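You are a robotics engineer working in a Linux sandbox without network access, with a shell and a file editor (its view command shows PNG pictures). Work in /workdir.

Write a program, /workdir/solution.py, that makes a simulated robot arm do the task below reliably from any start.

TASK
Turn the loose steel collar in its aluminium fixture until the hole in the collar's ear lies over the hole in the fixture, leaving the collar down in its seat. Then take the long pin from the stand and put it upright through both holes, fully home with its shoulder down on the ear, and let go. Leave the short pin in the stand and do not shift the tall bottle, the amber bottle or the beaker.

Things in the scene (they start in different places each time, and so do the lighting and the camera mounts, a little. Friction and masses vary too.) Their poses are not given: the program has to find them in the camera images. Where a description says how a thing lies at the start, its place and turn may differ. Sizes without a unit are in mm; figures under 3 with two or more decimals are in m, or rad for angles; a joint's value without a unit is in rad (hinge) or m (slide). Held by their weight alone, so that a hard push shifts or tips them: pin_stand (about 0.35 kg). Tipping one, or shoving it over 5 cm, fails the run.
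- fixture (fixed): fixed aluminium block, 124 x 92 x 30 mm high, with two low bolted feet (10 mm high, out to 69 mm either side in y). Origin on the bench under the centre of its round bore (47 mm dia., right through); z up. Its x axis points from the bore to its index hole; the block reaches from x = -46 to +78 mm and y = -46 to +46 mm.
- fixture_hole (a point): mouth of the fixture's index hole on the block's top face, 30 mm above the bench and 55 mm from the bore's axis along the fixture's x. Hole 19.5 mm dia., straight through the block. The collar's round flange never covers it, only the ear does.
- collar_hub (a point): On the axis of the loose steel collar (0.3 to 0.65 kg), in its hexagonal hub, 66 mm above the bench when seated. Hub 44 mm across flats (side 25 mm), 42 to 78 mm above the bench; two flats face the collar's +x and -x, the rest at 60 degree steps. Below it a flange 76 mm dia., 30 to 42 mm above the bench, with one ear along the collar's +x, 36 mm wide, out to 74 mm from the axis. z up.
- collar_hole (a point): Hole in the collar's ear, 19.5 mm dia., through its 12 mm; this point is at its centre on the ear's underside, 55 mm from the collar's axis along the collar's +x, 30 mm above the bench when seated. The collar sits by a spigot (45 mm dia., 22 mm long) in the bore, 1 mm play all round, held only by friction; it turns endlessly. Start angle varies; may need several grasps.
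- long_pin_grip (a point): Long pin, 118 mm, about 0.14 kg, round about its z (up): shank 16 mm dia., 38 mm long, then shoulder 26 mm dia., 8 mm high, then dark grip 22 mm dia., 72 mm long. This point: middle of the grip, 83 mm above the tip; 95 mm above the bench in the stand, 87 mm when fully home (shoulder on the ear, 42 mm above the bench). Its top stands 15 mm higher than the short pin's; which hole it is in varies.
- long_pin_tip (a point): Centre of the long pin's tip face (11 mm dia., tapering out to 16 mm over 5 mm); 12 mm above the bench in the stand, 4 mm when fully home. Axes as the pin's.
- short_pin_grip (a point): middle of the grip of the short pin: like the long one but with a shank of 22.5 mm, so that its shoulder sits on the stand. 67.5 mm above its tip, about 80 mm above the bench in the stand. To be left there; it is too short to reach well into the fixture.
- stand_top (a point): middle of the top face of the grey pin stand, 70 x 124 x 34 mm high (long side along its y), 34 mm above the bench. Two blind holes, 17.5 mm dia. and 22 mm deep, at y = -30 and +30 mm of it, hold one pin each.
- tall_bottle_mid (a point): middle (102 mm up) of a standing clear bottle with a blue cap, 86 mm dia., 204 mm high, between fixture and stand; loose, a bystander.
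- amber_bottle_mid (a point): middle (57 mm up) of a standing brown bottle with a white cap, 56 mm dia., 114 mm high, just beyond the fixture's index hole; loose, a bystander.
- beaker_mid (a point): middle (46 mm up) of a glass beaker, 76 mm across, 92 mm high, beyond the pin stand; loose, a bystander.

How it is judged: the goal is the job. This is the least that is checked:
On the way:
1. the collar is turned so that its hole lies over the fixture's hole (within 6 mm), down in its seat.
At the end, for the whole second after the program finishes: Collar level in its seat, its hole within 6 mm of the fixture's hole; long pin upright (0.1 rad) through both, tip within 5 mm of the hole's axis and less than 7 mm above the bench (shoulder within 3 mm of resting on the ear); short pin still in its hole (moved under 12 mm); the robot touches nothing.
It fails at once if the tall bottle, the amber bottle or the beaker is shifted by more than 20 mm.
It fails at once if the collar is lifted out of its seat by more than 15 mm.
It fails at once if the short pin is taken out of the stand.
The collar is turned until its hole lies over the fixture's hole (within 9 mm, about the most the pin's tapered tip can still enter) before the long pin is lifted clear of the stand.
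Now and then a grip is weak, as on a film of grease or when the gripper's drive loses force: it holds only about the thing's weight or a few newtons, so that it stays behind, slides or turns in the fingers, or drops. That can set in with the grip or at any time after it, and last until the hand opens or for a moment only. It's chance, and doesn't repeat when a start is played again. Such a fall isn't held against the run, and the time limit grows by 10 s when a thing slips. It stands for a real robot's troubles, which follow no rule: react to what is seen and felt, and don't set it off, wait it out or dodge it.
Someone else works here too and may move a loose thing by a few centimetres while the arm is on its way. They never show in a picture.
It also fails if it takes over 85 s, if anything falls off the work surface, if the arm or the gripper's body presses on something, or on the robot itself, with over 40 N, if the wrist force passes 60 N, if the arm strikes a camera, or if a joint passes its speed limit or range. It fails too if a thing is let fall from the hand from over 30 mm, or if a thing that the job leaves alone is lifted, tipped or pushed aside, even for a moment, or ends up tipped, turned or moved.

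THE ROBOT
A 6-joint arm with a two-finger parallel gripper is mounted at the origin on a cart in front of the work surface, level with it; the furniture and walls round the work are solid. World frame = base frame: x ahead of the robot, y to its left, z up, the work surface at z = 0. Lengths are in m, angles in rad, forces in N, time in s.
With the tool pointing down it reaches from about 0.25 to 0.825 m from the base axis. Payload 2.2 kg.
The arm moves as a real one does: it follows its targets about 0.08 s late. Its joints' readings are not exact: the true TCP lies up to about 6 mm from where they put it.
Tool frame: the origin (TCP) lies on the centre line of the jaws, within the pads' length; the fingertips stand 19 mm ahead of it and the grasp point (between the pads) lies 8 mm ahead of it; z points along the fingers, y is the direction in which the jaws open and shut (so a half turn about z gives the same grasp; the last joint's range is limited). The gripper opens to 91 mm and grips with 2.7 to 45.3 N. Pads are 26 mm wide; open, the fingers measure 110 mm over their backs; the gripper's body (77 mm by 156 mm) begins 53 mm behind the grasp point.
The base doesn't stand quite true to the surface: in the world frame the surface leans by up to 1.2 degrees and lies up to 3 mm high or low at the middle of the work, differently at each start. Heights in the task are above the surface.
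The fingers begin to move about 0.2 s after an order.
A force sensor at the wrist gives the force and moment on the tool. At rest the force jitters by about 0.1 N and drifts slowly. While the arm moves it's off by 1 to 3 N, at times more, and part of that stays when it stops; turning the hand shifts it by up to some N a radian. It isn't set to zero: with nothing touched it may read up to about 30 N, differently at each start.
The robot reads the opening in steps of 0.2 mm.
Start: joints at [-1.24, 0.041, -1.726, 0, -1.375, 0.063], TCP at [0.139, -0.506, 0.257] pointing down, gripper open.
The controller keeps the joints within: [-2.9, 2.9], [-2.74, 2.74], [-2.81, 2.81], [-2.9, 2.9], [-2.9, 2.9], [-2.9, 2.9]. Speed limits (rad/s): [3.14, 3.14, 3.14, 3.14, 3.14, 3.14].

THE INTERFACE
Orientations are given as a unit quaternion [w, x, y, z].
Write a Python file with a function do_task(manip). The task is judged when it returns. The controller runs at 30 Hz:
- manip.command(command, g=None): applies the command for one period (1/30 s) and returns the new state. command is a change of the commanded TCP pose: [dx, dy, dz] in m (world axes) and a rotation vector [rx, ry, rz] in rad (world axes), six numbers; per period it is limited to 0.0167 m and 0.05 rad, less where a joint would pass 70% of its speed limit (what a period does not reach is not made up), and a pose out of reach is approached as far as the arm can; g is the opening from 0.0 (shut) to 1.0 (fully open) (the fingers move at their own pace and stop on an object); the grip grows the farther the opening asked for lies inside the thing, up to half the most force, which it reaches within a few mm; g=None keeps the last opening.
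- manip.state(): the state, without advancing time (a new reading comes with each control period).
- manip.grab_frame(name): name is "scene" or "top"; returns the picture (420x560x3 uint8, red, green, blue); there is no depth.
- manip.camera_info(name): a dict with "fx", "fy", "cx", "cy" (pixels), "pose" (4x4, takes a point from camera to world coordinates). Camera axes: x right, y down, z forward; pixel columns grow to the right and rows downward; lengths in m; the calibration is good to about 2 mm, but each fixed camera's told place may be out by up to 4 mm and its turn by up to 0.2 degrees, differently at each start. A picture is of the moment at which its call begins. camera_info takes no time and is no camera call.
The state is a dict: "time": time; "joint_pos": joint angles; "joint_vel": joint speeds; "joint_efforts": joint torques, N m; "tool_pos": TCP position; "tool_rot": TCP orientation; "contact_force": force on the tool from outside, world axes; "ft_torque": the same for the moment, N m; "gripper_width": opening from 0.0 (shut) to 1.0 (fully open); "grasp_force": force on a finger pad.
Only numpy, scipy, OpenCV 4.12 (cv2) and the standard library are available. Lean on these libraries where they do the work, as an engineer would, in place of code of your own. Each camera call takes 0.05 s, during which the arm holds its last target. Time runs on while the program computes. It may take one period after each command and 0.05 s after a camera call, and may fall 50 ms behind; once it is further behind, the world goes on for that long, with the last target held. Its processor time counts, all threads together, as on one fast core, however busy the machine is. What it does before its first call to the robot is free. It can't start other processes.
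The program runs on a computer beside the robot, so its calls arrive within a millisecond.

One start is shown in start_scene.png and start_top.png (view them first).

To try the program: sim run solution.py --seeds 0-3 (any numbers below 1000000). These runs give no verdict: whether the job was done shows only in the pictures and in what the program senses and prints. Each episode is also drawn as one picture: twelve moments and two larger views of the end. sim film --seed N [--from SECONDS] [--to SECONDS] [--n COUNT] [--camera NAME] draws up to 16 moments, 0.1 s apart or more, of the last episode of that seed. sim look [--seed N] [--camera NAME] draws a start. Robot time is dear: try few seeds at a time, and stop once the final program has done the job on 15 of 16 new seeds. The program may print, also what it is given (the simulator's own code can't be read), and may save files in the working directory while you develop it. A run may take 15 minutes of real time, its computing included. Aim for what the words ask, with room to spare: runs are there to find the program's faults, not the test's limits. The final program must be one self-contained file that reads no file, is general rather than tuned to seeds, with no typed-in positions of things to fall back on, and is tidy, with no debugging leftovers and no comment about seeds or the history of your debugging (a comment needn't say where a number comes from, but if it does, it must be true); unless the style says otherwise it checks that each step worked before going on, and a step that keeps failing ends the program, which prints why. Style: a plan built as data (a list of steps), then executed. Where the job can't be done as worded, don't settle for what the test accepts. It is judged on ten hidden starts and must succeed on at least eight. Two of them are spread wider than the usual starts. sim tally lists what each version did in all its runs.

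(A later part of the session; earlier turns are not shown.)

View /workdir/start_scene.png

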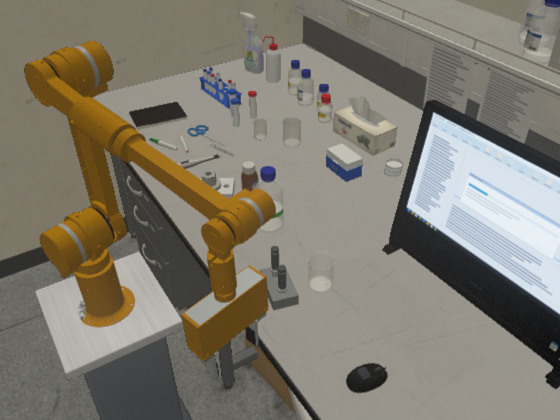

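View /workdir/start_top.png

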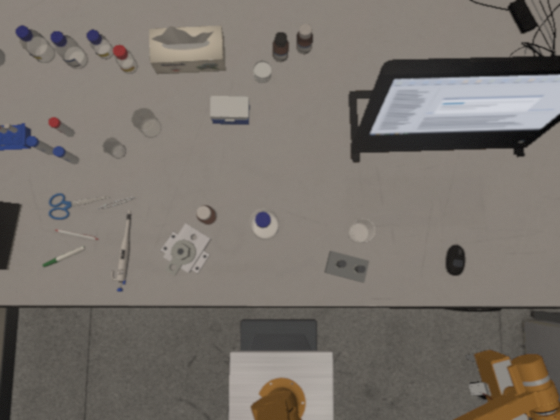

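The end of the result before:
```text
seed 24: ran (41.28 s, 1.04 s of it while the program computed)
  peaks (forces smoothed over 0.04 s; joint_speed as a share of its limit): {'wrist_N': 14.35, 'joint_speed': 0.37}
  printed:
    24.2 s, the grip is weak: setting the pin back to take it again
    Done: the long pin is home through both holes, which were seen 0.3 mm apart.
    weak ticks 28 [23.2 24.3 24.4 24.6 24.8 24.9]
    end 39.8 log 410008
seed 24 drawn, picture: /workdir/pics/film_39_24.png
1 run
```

```bash
cd /workdir && python -m pyflakes solution.py; wc -l solution.py; sim run solution.py --seeds 200-203 2>&1 | tail -40
```

```bash
cd /workdir && sed -n 1,700p solution.py
```

```text
1376 solution.py
seed 200: ran (40.75 s, 0.72 s of it while the program computed)
  peaks (forces smoothed over 0.04 s; joint_speed as a share of its limit): {'wrist_N': 8.63, 'joint_speed': 0.53}
  printed:
    Done: the long pin is home through both holes, which were seen 1.8 mm apart.
seed 201: ran (43.92 s, 0.68 s of it while the program computed)
  peaks (forces smoothed over 0.04 s; joint_speed as a share of its limit): {'wrist_N': 9.0, 'joint_speed': 0.43}
  printed:
    26.3 s, the grip is weak: setting the pin back to take it again
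    Done: the long pin is home through both holes, which were seen 0.6 mm apart.
seed 202: ran (43.39 s, 0.82 s of it while the program computed)
  peaks (forces smoothed over 0.04 s; joint_speed as a share of its limit): {'wrist_N': 8.27, 'joint_speed': 0.5}
  printed:
    Done: the long pin is home through both holes, which were seen 1.1 mm apart.
seed 203: ran (48.76 s, 0.72 s of it while the program computed)
  peaks (forces smoothed over 0.04 s; joint_speed as a share of its limit): {'wrist_N': 10.9, 'joint_speed': 0.55}
  printed:
    Done: the long pin is home through both holes, which were seen 1.0 mm apart.
seed 200 drawn, picture: /workdir/pics/film_43_200.png
seed 201 drawn, picture: /workdir/pics/film_43_201.png
seed 202 drawn, picture: /workdir/pics/film_43_202.png
seed 203 drawn, picture: /workdir/pics/film_43_203.png
4 run
```

```text
"""Turns the collar until its hole lies over the fixture's, then puts the long pin through both.

Things are found by drawing models of them and fitting the drawings to the two cameras' pictures.
The hand is fitted in the same way above each place of work, which takes out the errors of the
cameras' mounts and of the arm's joints. The wrist force guards every move and guides the
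turn and the insertion. The job itself is the list PLAN at the end of the file.
"""
from collections import Counter, namedtuple
from itertools import product

import cv2
import numpy as np
from scipy.ndimage import map_coordinates
from scipy.spatial import KDTree
from scipy.spatial.transform import Rotation

cv2.setNumThreads(1)
MM = 1e-3
UP = np.array([0.0, 0.0, 1.0])


def wrap(angle, period=2 * np.pi):
    return (angle + period / 2) % period - period / 2


def heading(angle):
    return np.array([np.cos(angle), np.sin(angle), 0.0])


def bearing(position):
    return np.arctan2(position[1], position[0])


def rot_y(angle):
    c, s = np.cos(angle), np.sin(angle)
    return np.array([[c, 0, s], [0, 1.0, 0], [-s, 0, c]])


def rot_z(angle):
    c, s = np.cos(angle), np.sin(angle)
    return np.array([[c, -s, 0], [s, c, 0], [0, 0, 1.0]])


# ---------------------------------------------------------------- shapes (mm)

def rect(x0, x1, y0, y1):
    return np.array([[x0, y0], [x1, y0], [x1, y1], [x0, y1]], float)


def disc(radius, x=0.0, y=0.0, n=16, phase=0.0):
    a = phase + np.arange(n) * 2 * np.pi / n
    return np.c_[x + radius * np.cos(a), y + radius * np.sin(a)]


class Prism:
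    """A convex upright prism. Faces that share a paint name share a colour in a fit."""

    def __init__(self, outline, z0, z1, top, side=None, hole=None):
        n = len(outline)
        self.points = MM * np.r_[np.c_[outline, np.full(n, z0)], np.c_[outline, np.full(n, z1)]]
        self.hole = None if hole is None else [MM * np.c_[hole, np.full(len(hole), z)] for z in (z0, z1)]
        self.wall = top + " wall"
        faces = [(np.arange(n, 2 * n), UP, top)]
        if z1 > z0:
            faces.append((np.arange(n), -UP, top + " under"))
            for i in range(n):
                j = (i + 1) % n
                dx, dy = outline[j] - outline[i]
                sector = int(round(np.arctan2(-dx, dy) / (np.pi / 3) + 0.01)) % 6 if n <= 6 else ""
                faces.append((np.array([i, j, n + j, n + i]), [dy, -dx, 0], f"{side or top} side{sector}"))
        self.corners = [f[0] for f in faces]
        self.normals = np.array([f[1] for f in faces], float)
        self.paints = [f[2] for f in faces]
        self.offsets = np.array([self.points[f[0][0]] @ f[1] for f in faces])


class Camera:
    def __init__(self, name, info, blur):
        self.name = name
        self.rot, self.pos = np.array(info["pose"])[:3, :3], np.array(info["pose"])[:3, 3]
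        self.focal = np.array([info["fx"], info["fy"]])
        self.centre = np.array([info["cx"], info["cy"]])
        self.blur = blur

    def project(self, points):
        p = (np.asarray(points) - self.pos) @ self.rot
        return self.focal * p[..., :2] / p[..., 2:] + self.centre

    def at_height(self, pixel, z):
        ray = self.rot @ np.r_[(np.asarray(pixel) - self.centre) / self.focal, 1.0]
        return self.pos + ray * (z - self.pos[2]) / ray[2]

    def outline(self, bodies, shape, grow=0):
        """Mask of the pixels covered by bodies, each (prisms, rotation, position)."""
        mask = np.zeros(shape[:2], np.uint8)
        for prisms, rot, pos in bodies:
            for prism in prisms:
                px = np.round(self.project(prism.points @ rot.T + pos) * 16).astype(np.int32)
                cv2.fillConvexPoly(mask, cv2.convexHull(px), 1, shift=4)
        return dilate(mask, grow)


def dilate(mask, radius):
    kernel = cv2.getStructuringElement(cv2.MORPH_ELLIPSE, (2 * radius + 1,) * 2)
    return cv2.dilate(mask.astype(np.uint8), kernel) > 0


class Patch:
    """The part of a picture round some bodies, to be compared with drawings of them."""
    FINE = 4

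    def __init__(self, camera, image, bodies, margin=5, hidden=None, backdrop=None):
        self.camera = camera
        use = camera.outline(bodies, image.shape, margin)
        x, y, w, h = cv2.boundingRect(use.astype(np.uint8))
        if w == 0:
            x, y, w, h = 0, 0, 1, 1
        window = np.s_[y:y + h, x:x + w]
        self.origin, self.shape = np.array([x, y]), (h, w)
        self.use = (use if hidden is None else use & ~hidden)[window]
        self.visible = self.use.sum() / max(use.sum(), 1)
        self.pixels = image[window][self.use].astype(np.float32)
        self.backdrop = None if backdrop is None else backdrop[window][self.use].astype(np.float32)
        self.cells = np.kron(np.arange(h * w).reshape(h, w), np.ones((self.FINE,) * 2, int)).ravel()
        self.weights = np.ones(len(self.pixels), np.float32)

    def coverage(self, bodies):
        """Share of each pixel taken by each paint; later prisms are drawn over earlier ones."""
        h, w = self.shape
        canvas = np.zeros((h * self.FINE, w * self.FINE), np.uint8)
        paints = {"bench": 0}

        def to_canvas(points):
            px = self.camera.project(points @ rot.T + pos) - self.origin
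            return np.round(((px + 0.5) * self.FINE - 0.5) * 16).astype(np.int32)

        for prisms, rot, pos in bodies:
            eye = (self.camera.pos - pos) @ rot
            for prism in prisms:
                px = to_canvas(prism.points)
                behind = canvas.copy() if prism.hole else None
                for i in np.flatnonzero(prism.normals @ eye > prism.offsets)[::-1]:
                    paint = paints.setdefault(prism.paints[i], len(paints))
                    cv2.fillConvexPoly(canvas, px[prism.corners[i]], paint, shift=4)
                if prism.hole:
                    lower, upper = (cv2.fillConvexPoly(np.zeros_like(canvas), to_canvas(rim), 1, shift=4)
                                    for rim in prism.hole)
                    canvas[upper > 0] = paints.setdefault(prism.wall, len(paints))
                    cv2.copyTo(behind, lower & upper, canvas)
        n = len(paints)
        cover = np.bincount(self.cells * n + canvas.ravel(), minlength=h * w * n).astype(np.float32)
        cover = cv2.GaussianBlur(cover.reshape(h, w, n), (5, 5), self.camera.blur).reshape(h, w, n)
        return cover[self.use] / self.FINE ** 2

    def residual(self, bodies):
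        """Picture minus drawing, with the best colour for each paint."""
        cover, target = self.coverage(bodies), self.pixels
        if self.backdrop is not None:
            cover, target = cover[:, 1:], target - cover[:, :1] * self.backdrop
        weighted = cover.T * self.weights
        ridge = 0.02 * np.eye(cover.shape[1])
        colours = np.linalg.solve(weighted @ cover + ridge, weighted @ target + 0.02 * 90)
        return target - cover @ colours.astype(np.float32)

    @staticmethod
    def loss(residual):
        return float(np.log1p((residual ** 2).mean(1) / 12 ** 2).sum())

    def cost(self, bodies):
        return self.loss(self.residual(bodies))

    def fit(self, model, start, steps, rounds=6):
        """Robust Gauss-Newton fit of model(parameters); steps are about half a pixel each.

        Returns the parameters and the remaining cost."""
        x, steps = np.array(start, float), np.asarray(steps, float)
        self.weights[:] = 1
        residual = self.residual(model(x))
        for _ in range(rounds):
            self.weights = 1 / (1 + (residual ** 2).mean(1) / 20 ** 2)
            root = np.sqrt(self.weights)[:, None]
            jac = np.array([((self.residual(model(x + d)) - self.residual(model(x - d))) * root).ravel() / 2
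                            for d in np.diag(steps)])
            move = -np.linalg.solve(jac @ jac.T + 300 * np.eye(len(x)), jac @ (residual * root).ravel())
            x += np.clip(move, -3, 3) * steps
            residual = self.residual(model(x))
            if np.abs(move).max() < 0.08:
                break
        self.weights[:] = 1
        return x, self.loss(residual)


# ---------------------------------------------------------------- models

HOLE_REACH = 55 * MM        # bore to index hole, and collar axis to ear hole
EAR_TOP = 42 * MM
SHANK = 38 * MM
PIN_LENGTH = 118 * MM
PIN_GRIP = 80 * MM          # where the long pin is held, above its tip
STAND_FLOOR = 12 * MM       # height of a pin's tip in the stand
STAND_PITCH = 60 * MM
LYING_AXIS = 12 * MM        # height of the grip's axis when the pin lies on the bench
GRASP_AHEAD = 8 * MM        # grasp point ahead of the TCP
TIPS_AHEAD = 19 * MM
WRIST_BEHIND = 282 * MM
FULL_OPENING = 91 * MM

FIXTURE = [Prism(rect(-33, 33, -69, 69), 0, 10, "alu"),
           *[Prism(disc(5.3, x, y, 10), 11, 11, "bolt") for x in (-22, 22) for y in (-59.3, 59.3)],
           Prism(rect(-46, 78, -46, 46), 0, 30, "alu", hole=disc(9.75, 55))]
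COLLAR = [Prism(disc(38, n=24), 30, 42, "steel"),
          Prism(rect(33.5, 74, -18, 18), 30, 42, "steel", hole=disc(9.75, 55)),
          Prism(disc(37, n=24), 42, 42, "steel"),
          Prism(disc(25.4, n=6, phase=np.pi / 6), 42, 78, "steel", "hub"),
          Prism(disc(9.1), 78, 78, "socket")]
STAND = [Prism(rect(-35, 35, -62, 62), 0, 34, "stand"),
         *[Prism(disc(8.75, 0, y), 34, 34, "stand hole") for y in (-30, 30)]]
PIN_HEAD = [Prism(disc(13), 38, 46, "pin steel"), Prism(disc(11), 46, 118, "grip")]
LONG_PIN = [Prism(disc(6.7), 0, 4, "pin steel"), Prism(disc(8), 4, 38, "pin steel"), *PIN_HEAD]
LONG_IN_STAND = [Prism(disc(8), 22, 38, "pin steel"), *PIN_HEAD]
SHORT_IN_STAND = [Prism(disc(13), 22.5, 30.5, "pin steel"), Prism(disc(11), 30.5, 102.5, "grip")]
TALL_BOTTLE = [Prism(disc(43), 0, 160, "glass"), Prism(disc(23), 175, 204, "cap")]
AMBER_BOTTLE = [Prism(disc(28), 0, 80, "glass"), Prism(disc(19.5), 92, 114, "cap")]
# Unpainted prisms serve only as masks.
SLID_PIN = [Prism(disc(18), -40, 118, "")]
COLLAR_SWEEP = [Prism(disc(76), 30, 42, "")]

# The hand frame is the tool frame turned half round its x axis: z points back up the hand.
HAND_BOX = [Prism(rect(-21.5, 21.5, -78, 78), 62, 150, "box"), Prism(rect(-20, 20, -73, 73), 150, 150, "lid")]
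HAND_EXTRAS = [Prism(disc(22), 150, 265, ""), Prism(rect(-58, -22, -16, 16), 45, 85, "")]
HAND_RAILS = [Prism(rect(-22, 22, -78, 78), 45, 58, "")]
# These two have their origin at the wrist; x runs out along the forearm.
WRIST = [Prism(rect(-24, 25, -16, 102), -8, 8, ""), Prism(rect(-42, 0, 45, 102), -8, 8, ""),
         Prism(rect(-300, 0, 29, 56), -10, 10, "")]
FOREARM = [Prism(rect(-45, 45, -35, 115), -45, 45, ""), Prism(rect(-520, 0, -5, 70), -40, 40, "")]


def fingers(opening):
    half = opening / MM / 2
    return [Prism(rect(-13, 13, y, y + 10), -19, 45, "") for y in (half, -half - 10)]


def upright(prisms, position, yaw=0.0):
    return prisms, rot_z(yaw), np.asarray(position, float)


def on_bench(xy):
    return np.array([xy[0], xy[1], 0.0])


def moved(bodies, shift):
    return [(prisms, rot, pos + shift) for prisms, rot, pos in bodies]


def fixture_model(x):
    """x: the fixture's x, y and yaw, the collar's yaw, the collar's play in x and y."""
    return [upright(FIXTURE, on_bench(x), x[2]), upright(COLLAR, on_bench(x[:2] + x[4:6]), x[3])]


def stand_holes(x):
    """Where the two pins' tips are; x: the stand's x, y and yaw, then each pin's play in x and y."""
    side = STAND_PITCH / 2 * heading(x[2] + np.pi / 2)
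    return on_bench(x) + STAND_FLOOR * UP + [on_bench(x[3:5]) - side, on_bench(x[5:7]) + side]


def stand_model(x, long_hole, camera, long_there=True):
    pins = [upright(LONG_IN_STAND if i == long_hole else SHORT_IN_STAND, tip)
            for i, tip in enumerate(stand_holes(x)) if long_there or i != long_hole]
    pins.sort(key=lambda pin: -np.linalg.norm((pin[2] - camera.pos)[:2]))
    return [upright(STAND, on_bench(x), x[2]), *pins]


# ---------------------------------------------------------------- finding things in pictures

class StepFailed(Exception):
    pass


def require(condition, why):
    if not condition:
        raise StepFailed(why)


def work_area(camera, shape):
    """Mask of the pixels that show the bench ahead of the robot, within its reach."""
    a = np.linspace(-1.1, 1.1, 24)
    rim = np.r_[[0.83 * heading(t) for t in a], [0.3 * heading(t) for t in a[::-1]]]
    return cv2.fillPoly(np.zeros(shape[:2], np.uint8), [camera.project(rim).astype(np.int32)], 1) > 0


def darkness(image, inner, outer):
    """How much darker each spot is than its surroundings, as a log ratio."""
    grey = np.log(image.mean(2, dtype=np.float32) + 10)
    return cv2.GaussianBlur(grey, (0, 0), outer) - cv2.GaussianBlur(grey, (0, 0), inner)


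def peaks(score, allowed, least):
    rows, cols = np.nonzero((score == cv2.dilate(score, np.ones((7, 7), np.uint8))) & allowed & (score > least))
    return np.c_[cols, rows]


def sample(score, pixels):
    return map_coordinates(score, [pixels[..., 1], pixels[..., 0]], order=1)


def best_fit(camera, image, model, starts, steps):
    """Fits each start; returns the least misfit (share left unexplained plus cost a pixel) and its pose."""
    results = []
    for start in starts:
        patch = Patch(camera, image, model(start))
        x, cost = patch.fit(model, start, steps, rounds=3)
        results.append((cost / patch.cost([]) + cost / len(patch.pixels), x))
    return min(results, key=lambda result: result[0], default=(np.inf, None))


def pairs_apart(camera, pixels, height, distance, tolerance):
    """The pairs of pixels, as places on the bench, that lie the given distance apart at that height."""
    places = [on_bench(camera.at_height(pixel, height)) for pixel in pixels]
    return [(places[i], places[j]) for i, j in sorted(KDTree(places).query_pairs(distance + tolerance))
            if np.linalg.norm(places[i] - places[j]) > distance - tolerance] if places else []


def find_fixture(camera, image):
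    """Looks for the pattern of the four dark bolts, of which the ear may hide one."""
    score = darkness(image, 0.8, 2.2)
    bolts = np.array([prism.points.mean(0) for prism in FIXTURE[1:5]])
    found = []
    for a, b in pairs_apart(camera, peaks(score, work_area(camera, image.shape), 0.04), bolts[0, 2], 44 * MM, 5 * MM):
        yaw = bearing(b - a) + np.array([-0.06, 0, 0.06, np.pi - 0.06, np.pi, np.pi + 0.06])
        for turn in yaw:
            centre = (a + b) / 2 + bolts[0, 1] * heading(turn + np.pi / 2)
            seen = np.sort(sample(score, camera.project(centre + bolts @ rot_z(turn).T)))
            found.append((seen[:2] @ [0.5, 1], np.r_[centre[:2], turn]))
    starts = [x + [0, 0, flip] for x in strongest(found, 4) for flip in (0, np.pi)]
    misfit, x = best_fit(camera, image, lambda x: [upright(FIXTURE + COLLAR[2:], on_bench(x), x[2])],
                         starts, [1.5 * MM, 1.5 * MM, 0.025])
    require(misfit < 0.8, "the fixture is not to be seen")
    return np.r_[x, 0, 0, 0]
< truncated lines 339-373 >
...l] - np.delete(logs, channel, 2).max(2)
    _, strength, _, pixel = cv2.minMaxLoc(cv2.GaussianBlur(tint, (0, 0), 4), allowed.astype(np.uint8))
    require(strength > 0.04, "a bottle is not to be seen")
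    close = cv2.circle(np.zeros(tint.shape, np.uint8), pixel, 14, 1, -1) > 0
    return np.argwhere(close & (tint > 0.5 * tint[close].max())).mean(0)[::-1]


def find_tall_bottle(camera, image, near):
    allowed = surroundings(camera, image.shape, near + 0.2 * UP, 0.5) & work_area(camera, image.shape)
    return on_bench(camera.at_height(find_colour(image, 2, allowed), 0.194))


def find_amber_bottle(camera, image, near):
    def model(xy):
        return [upright(AMBER_BOTTLE, on_bench(xy))]
    allowed = surroundings(camera, image.shape, near + 0.05 * UP, 0.12)
    rough = camera.at_height(find_colour(image, 0, allowed), 0.05)[:2]
    patch = Patch(camera, image, model(rough), 10)
    starts = [rough + 8 * MM * np.array(step) for step in product(range(-3, 4), repeat=2)]
    return on_bench(patch.fit(model, min(starts, key=lambda xy: patch.cost(model(xy))), [2 * MM] * 2)[0])


def find_beaker(camera, image, near, taken):
    """The beaker's bottom shows as a bright disc."""
    allowed = surroundings(camera, image.shape, near, 0.21) & ~taken
    grey = image.mean(2, dtype=np.float32)
    grey = np.maximum(grey, np.median(grey[allowed]) - 10)
    kernel = cv2.circle(np.zeros((31, 31), np.float32), (15, 15), 14, -1.0, 3)
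    kernel = cv2.circle(kernel / -kernel.sum(), (15, 15), 9, 1 / (np.pi * 9 ** 2), -1)
    score = cv2.filter2D(grey, -1, kernel - kernel.mean())
    return camera.at_height(cv2.minMaxLoc(score, allowed.astype(np.uint8))[3], 0.0)


def find_furniture(camera, image, taken):
    """The large black things near the work, such as the monitor, as (place, yaw, half sizes in mm)."""
    grey = image.mean(2)
    black = (grey < 0.45 * np.median(grey)) & dilate(work_area(camera, image.shape), 20) & ~taken
    black = cv2.morphologyEx(black.astype(np.uint8), cv2.MORPH_OPEN, np.ones((5, 5), np.uint8))
    things = []
    for contour in cv2.findContours(black, cv2.RETR_EXTERNAL, cv2.CHAIN_APPROX_SIMPLE)[0]:
        places = np.array([camera.at_height(pixel, 0.05)[:2] for pixel in contour[:, 0]], np.float32)
        centre, sizes, degrees = cv2.minAreaRect(places)
        if cv2.contourArea(contour) > 150 and np.hypot(*centre) > 0.5:
            things.append((on_bench(centre), np.radians(degrees), np.array(sizes) / 2 / MM))
    return things


def fit_shift(patch, bodies, rounds=6):
    """The sideways shift in which the patch's camera sees the bodies, and the remaining cost."""
    axes = patch.camera.rot[:, :2]
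    x, cost = patch.fit(lambda x: moved(bodies, axes @ x), [0, 0], [1.5 * MM] * 2, rounds)
    return axes @ x, cost


def search_shift(patch, bodies):
    """As fit_shift, for a shift that may be over a centimetre."""
    axes = patch.camera.rot[:, :2]
    grid = [axes @ [u, v] for u in np.arange(-2, 3) * 6 * MM for v in np.arange(-2, 3) * 6 * MM]
    rough = min(grid, key=lambda shift: patch.cost(moved(bodies, shift)))
    shift, cost = fit_shift(patch, moved(bodies, rough))
    return rough + shift, cost


# ---------------------------------------------------------------- the arm

PERIOD = 1 / 30
COMPLIANCE = 1.0 * MM       # m/s of yielding per newton
LAST_JOINT_RANGE = 2.65     # the joint stops at 2.9
SHOULDER_HEIGHT, UPPER_ARM, LOWER_ARM = 0.249, 0.392, 0.518


def hand_rotation(pose):
    """A pose is the TCP's x, y and z, the hand's yaw, and its pitch about the line of the jaws."""
    return rot_z(pose[3]) @ rot_y(pose[4])


def held_pin(held, rotation, position):
    """The pin as a body; held is where its grip point lies in the hand (x, z), and its pitch there."""
    axes = rotation @ rot_y(held[2])
    return LONG_PIN, axes, position + rotation @ [held[0], 0, held[1]] - PIN_GRIP * axes[:, 2]


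def beyond(value, band):
    """The part of a force vector that lies outside a dead band."""
    size = np.linalg.norm(value)
    return value * max(0.0, 1 - band / max(size, 1e-9))


class Arm:
    def __init__(self, manip):
        self.manip = manip
        self.state = manip.state()
        joints = self.state["joint_pos"]
        self.pose = np.r_[self.position, joints[0] - joints[5], 0.0]    # as commanded
        self.sent = hand_rotation(self.pose), self.position
        self.carrying = False
        self.held = None            # how the pin sits in the hand, see held_pin()
        self.free_readings = []
        self.turning_bias = np.zeros(3)
        self.zero = np.array(self.state["contact_force"], float)

    @property
    def position(self):
        return np.array(self.state["tool_pos"])

    @property
    def rotation(self):
        return Rotation.from_quat(self.state["tool_rot"], scalar_first=True).as_matrix() * [1, -1, -1]

    @property
    def opening(self):
        return self.state["gripper_width"] * FULL_OPENING

    @property
    def pad_force(self):
        return self.state["grasp_force"]

    @property
    def force(self):
        return self.state["contact_force"] - self.rotation @ self.turning_bias - self.zero

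    def tick(self, pose=None, opening=None, trim=(0, 0, 0)):
        """Commands a pose for one period; trim is a further turn about the wrist, for this period only."""
        pose = self.pose if pose is None else np.array(pose, float)
        hand = hand_rotation(pose)
        rotation = Rotation.from_rotvec(trim).as_matrix() @ hand
        position = pose[:3] + WRIST_BEHIND * (hand - rotation)[:, 2]
        turn = Rotation.from_matrix(rotation @ self.sent[0].T).as_rotvec()
        self.state = self.manip.command(np.r_[position - self.sent[1], turn],
                                        None if opening is None else opening / FULL_OPENING)
        self.pose, self.sent = pose, (rotation, position)
        if self.carrying and self.opening < 12 * MM:
            self.carrying = False
            raise StepFailed("the pin has left the fingers")

    def shift(self, step):
        self.tick(self.pose + np.r_[step, 0, 0])

    def wait(self, seconds):
        for _ in range(round(seconds / PERIOD)):
            self.tick()

    def tare(self):
        """Zeroes the wrist force, and fits the part of its offset that turns with the hand."""
        if self.free_readings:
            rows = np.vstack([np.c_[np.eye(3), rot] for rot, _ in self.free_readings])
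            forces = np.concatenate([force for _, force in self.free_readings])
            self.turning_bias = np.linalg.solve(rows.T @ rows + np.diag([0, 0, 0, 1, 1, 5.0]), rows.T @ forces)[3:]
        readings = []
        for _ in range(4):
            self.tick()
            readings.append(self.force)
        self.zero = self.zero + np.mean(readings, 0)

    def timed(self, path, speed, turn_rate):
        """The poses, one a period, along path(0..1) with a smooth start and stop."""
        poses = np.array([path(u) for u in np.linspace(0, 1, 21)])
        rates = np.diff(poses, axis=0) * 20
        swing = np.diff([bearing(pose) for pose in poses]) * 20
        length, angle = np.linalg.norm(rates[:, :3], axis=1).max(), np.linalg.norm(rates[:, 3:], axis=1).max()
        joint = max(np.abs(swing).max(), np.abs(swing - rates[:, 3]).max())
        acceleration = 1.0 if self.carrying else 2.0
        seconds = max(1.5 * length / speed, 1.5 * angle / turn_rate, 1.5 * joint / 1.7,
                      np.sqrt(6 * length / acceleration), np.sqrt(6 * angle / 6.0))
        u = np.linspace(0, 1, int(seconds / PERIOD) + 2)[1:]
        return [path(t) for t in u * u * (3 - 2 * u)]

    def follow(self, path, speed=0.45, turn_rate=1.35, limit=15.0):
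        """Moves through free space; backs off and fails on meeting anything."""
        trail, limit = [self.pose], limit + np.linalg.norm(self.force)
        for pose in self.timed(path, speed, turn_rate):
            self.tick(pose)
            trail.append(pose)
            if np.linalg.norm(self.force) > limit:
                for earlier in trail[:-12:-1]:
                    self.tick(earlier)
                raise StepFailed("the hand met something on its way")
            if not self.carrying:
                self.free_readings.append((self.rotation, np.array(self.state["contact_force"])))

    def move(self, goal, **limits):
        start, goal = self.pose, np.asarray(goal, float)
        self.follow(lambda u: start + u * (goal - start), **limits)

    def move_to_height(self, z, **limits):
        self.move(np.r_[self.pose[:2], z, self.pose[3:]], **limits)

    def draw_up(self, distance, until=lambda: False):
        """Lifts slowly and straight. The big joints stick at first, so the wrist is made to wait for them."""
        start, axis = self.pose, self.rotation[:, 2]
        limit = np.linalg.norm(self.force) + 8.0
        for pose in self.timed(lambda u: start + [0, 0, u * distance, 0, 0], 0.035, 1.0):
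            self.tick(pose, trim=1.5 * np.cross(self.rotation[:, 2], axis))
            require(np.linalg.norm(self.force) < limit, "the pin is stuck")
            if until():
                return

    def swing(self, goal):
        """Moves on an arc round the base."""
        a, b = (np.r_[np.hypot(*pose[:2]), bearing(pose), pose[2:]] for pose in (self.pose, goal))

        def path(u):
            radius, angle, *rest = a + u * (b - a)
            return np.r_[radius * heading(angle)[:2], rest]
        self.follow(path)

    def centre_on(self, place):
        """Takes up what friction in the joints has left between the TCP and a place below or above it."""
        self.move(self.pose + np.r_[place[:2] - self.position[:2], 0, 0, 0])

    def settle(self):
        """Waits for the arm to arrive; whatever the controller did not reach is dropped from the pose."""
        self.wait(0.27)
        if np.linalg.norm(self.position - self.pose[:3]) > 5 * MM:
            self.pose = np.r_[self.position, self.pose[3:]]
            self.sent = self.sent[0], self.position
        self.tare()

    def set_jaws(self, opening, each_period=None):
        """Orders an opening and waits until the fingers have stopped."""
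        self.tick(opening=opening)
        recent = []
        while len(recent) < 10 or (np.ptp(recent[-4:]) > 0.3 * MM and len(recent) < 60):
            (each_period or self.tick)()
            recent.append(self.opening)

    def give_way(self, band=2.0):
        """One period's worth of yielding to the force on the hand."""
        return np.clip(beyond(self.force, band) * COMPLIANCE, -0.015, 0.015) * PERIOD

    def press_down(self, lowest, speed=0.02, force=5.0):
        """Descends, yielding sideways, until something holds the hand up; returns whether something did."""
        held = 0
        for _ in range(int((self.pose[2] - lowest) / speed / PERIOD) + 60):
            if self.position[2] < lowest:
                return False
            push, step = self.force[2], self.give_way(1.5)
            touching = push > 2.0 or held
            step[2] = -PERIOD * (np.clip((force - push) * COMPLIANCE, -0.02, speed) if touching else speed)
            self.shift(step)
            held = held + 1 if push > 0.6 * force else max(held - 2, 0)
            if held > 8:
                break
        return True

    def ease_off(self):
        """Rises until nothing presses on the hand from below."""
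        for _ in range(20):
            if self.force[2] > 1.0:
                self.shift(0.012 * PERIOD * UP)

    def bodies(self, shift=0.0):
        """Hand rotation and position, then wrist rotation and position."""
        joints = self.state["joint_pos"]
        forearm = rot_z(joints[0]) @ rot_y(joints[1] - joints[2] - np.pi / 2)
        position = self.position + shift
        return (self.rotation, position), (forearm, position + WRIST_BEHIND * self.rotation[:, 2])

    def outline(self, camera, shape):
        """Generous mask of the pixels the arm covers."""
        hand, wrist = self.bodies()
        parts = HAND_BOX + HAND_EXTRAS + HAND_RAILS + fingers(self.opening)
        load = [(SLID_PIN, *held_pin(self.held, *hand)[1:])] if self.carrying else []
        return camera.outline([(parts, *hand), (FOREARM, *wrist), *load], shape, 6)


# ---------------------------------------------------------------- room for the hand

TRAVEL_HEIGHT = 0.26        # TCP height at which the fingertips pass over the tall bottle
HOVER_HEIGHT = 0.19         # TCP height at which the hand's body passes over it
CARRY_HEIGHT = 0.135        # of the pin's tip: above everything but the tall bottle


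def box_points(x0, x1, y0, y1, z0, z1, pitch=11):
    axes = [np.linspace(a, b, int((b - a) / pitch) + 2) for a, b in ((x0, x1), (y0, y1), (z0, z1))]
    points = np.stack(np.meshgrid(*axes), -1).reshape(-1, 3)
    on_edge = (points == [x0, y0, z0]) | (points == [x1, y1, z1])
    return points[on_edge.sum(1) >= 2] * MM


def hand_points(opening):
    """Points on the edges of the fingers, the body and the bracket on its side, in the hand frame."""
    half = opening / MM / 2
    return np.r_[box_points(-13, 13, half, half + 10, -19, 45), box_points(-13, 13, -half - 10, -half, -19, 45),
                 box_points(-28, 28, -78, 78, 45, 150, 15), box_points(-60, -22, -18, 18, 42, 85, 20),
                 box_points(-22, 22, -22, 22, 150, 260, 25)]


WRIST_POINTS = box_points(-35, 35, -25, 110, -35, 35, 25)


def post(place, radius, height):
    return place, 0.0, np.zeros(2), radius * MM, height * MM


def block(place, yaw, half_sizes, height):
    return place, yaw, np.array(half_sizes) * MM, 0.0, height * MM


def clearance(points, obstacles):
    """Least distance from points (..., n, 3) to obstacles, which are posts and blocks on the bench."""
    least = np.full(points.shape[:-2], np.inf)
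    for place, yaw, half_sizes, radius, height in obstacles:
        local = (points - place) @ rot_z(yaw)
        outside = np.maximum(np.abs(local[..., :2]) - half_sizes, 0)
        aside, above = np.hypot(outside[..., 0], outside[..., 1]) - radius, local[..., 2] - height
        distance = np.hypot(np.maximum(aside, 0), np.maximum(above, 0)) + np.minimum(np.maximum(aside, above), 0)
        least = np.minimum(least, distance.min(-1))
    return least


def pose_clearance(poses, points, obstacles):
    return clearance(np.array([points @ hand_rotation(pose).T + pose[:3] for pose in poses]), obstacles)


def yaws_in_range(position, step=0.1):
    return bearing(position) + np.arange(-LAST_JOINT_RANGE, LAST_JOINT_RANGE, step)


def wrist_of(pose):
    """The wrist's rotation and position in a pose, or None if the pose is near a limit or a singularity."""
    hand = hand_rotation(pose)
    wrist = pose[:3] + WRIST_BEHIND * hand[:, 2]
    out, up = np.hypot(*wrist[:2]), wrist[2] - SHOULDER_HEIGHT
    span = np.hypot(out, up)
    if out < 0.28 or span > 0.88:
        return None
    dip = np.arccos((LOWER_ARM ** 2 + span ** 2 - UPPER_ARM ** 2) / (2 * LOWER_ARM * span)) - np.arctan2(up, out)
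```

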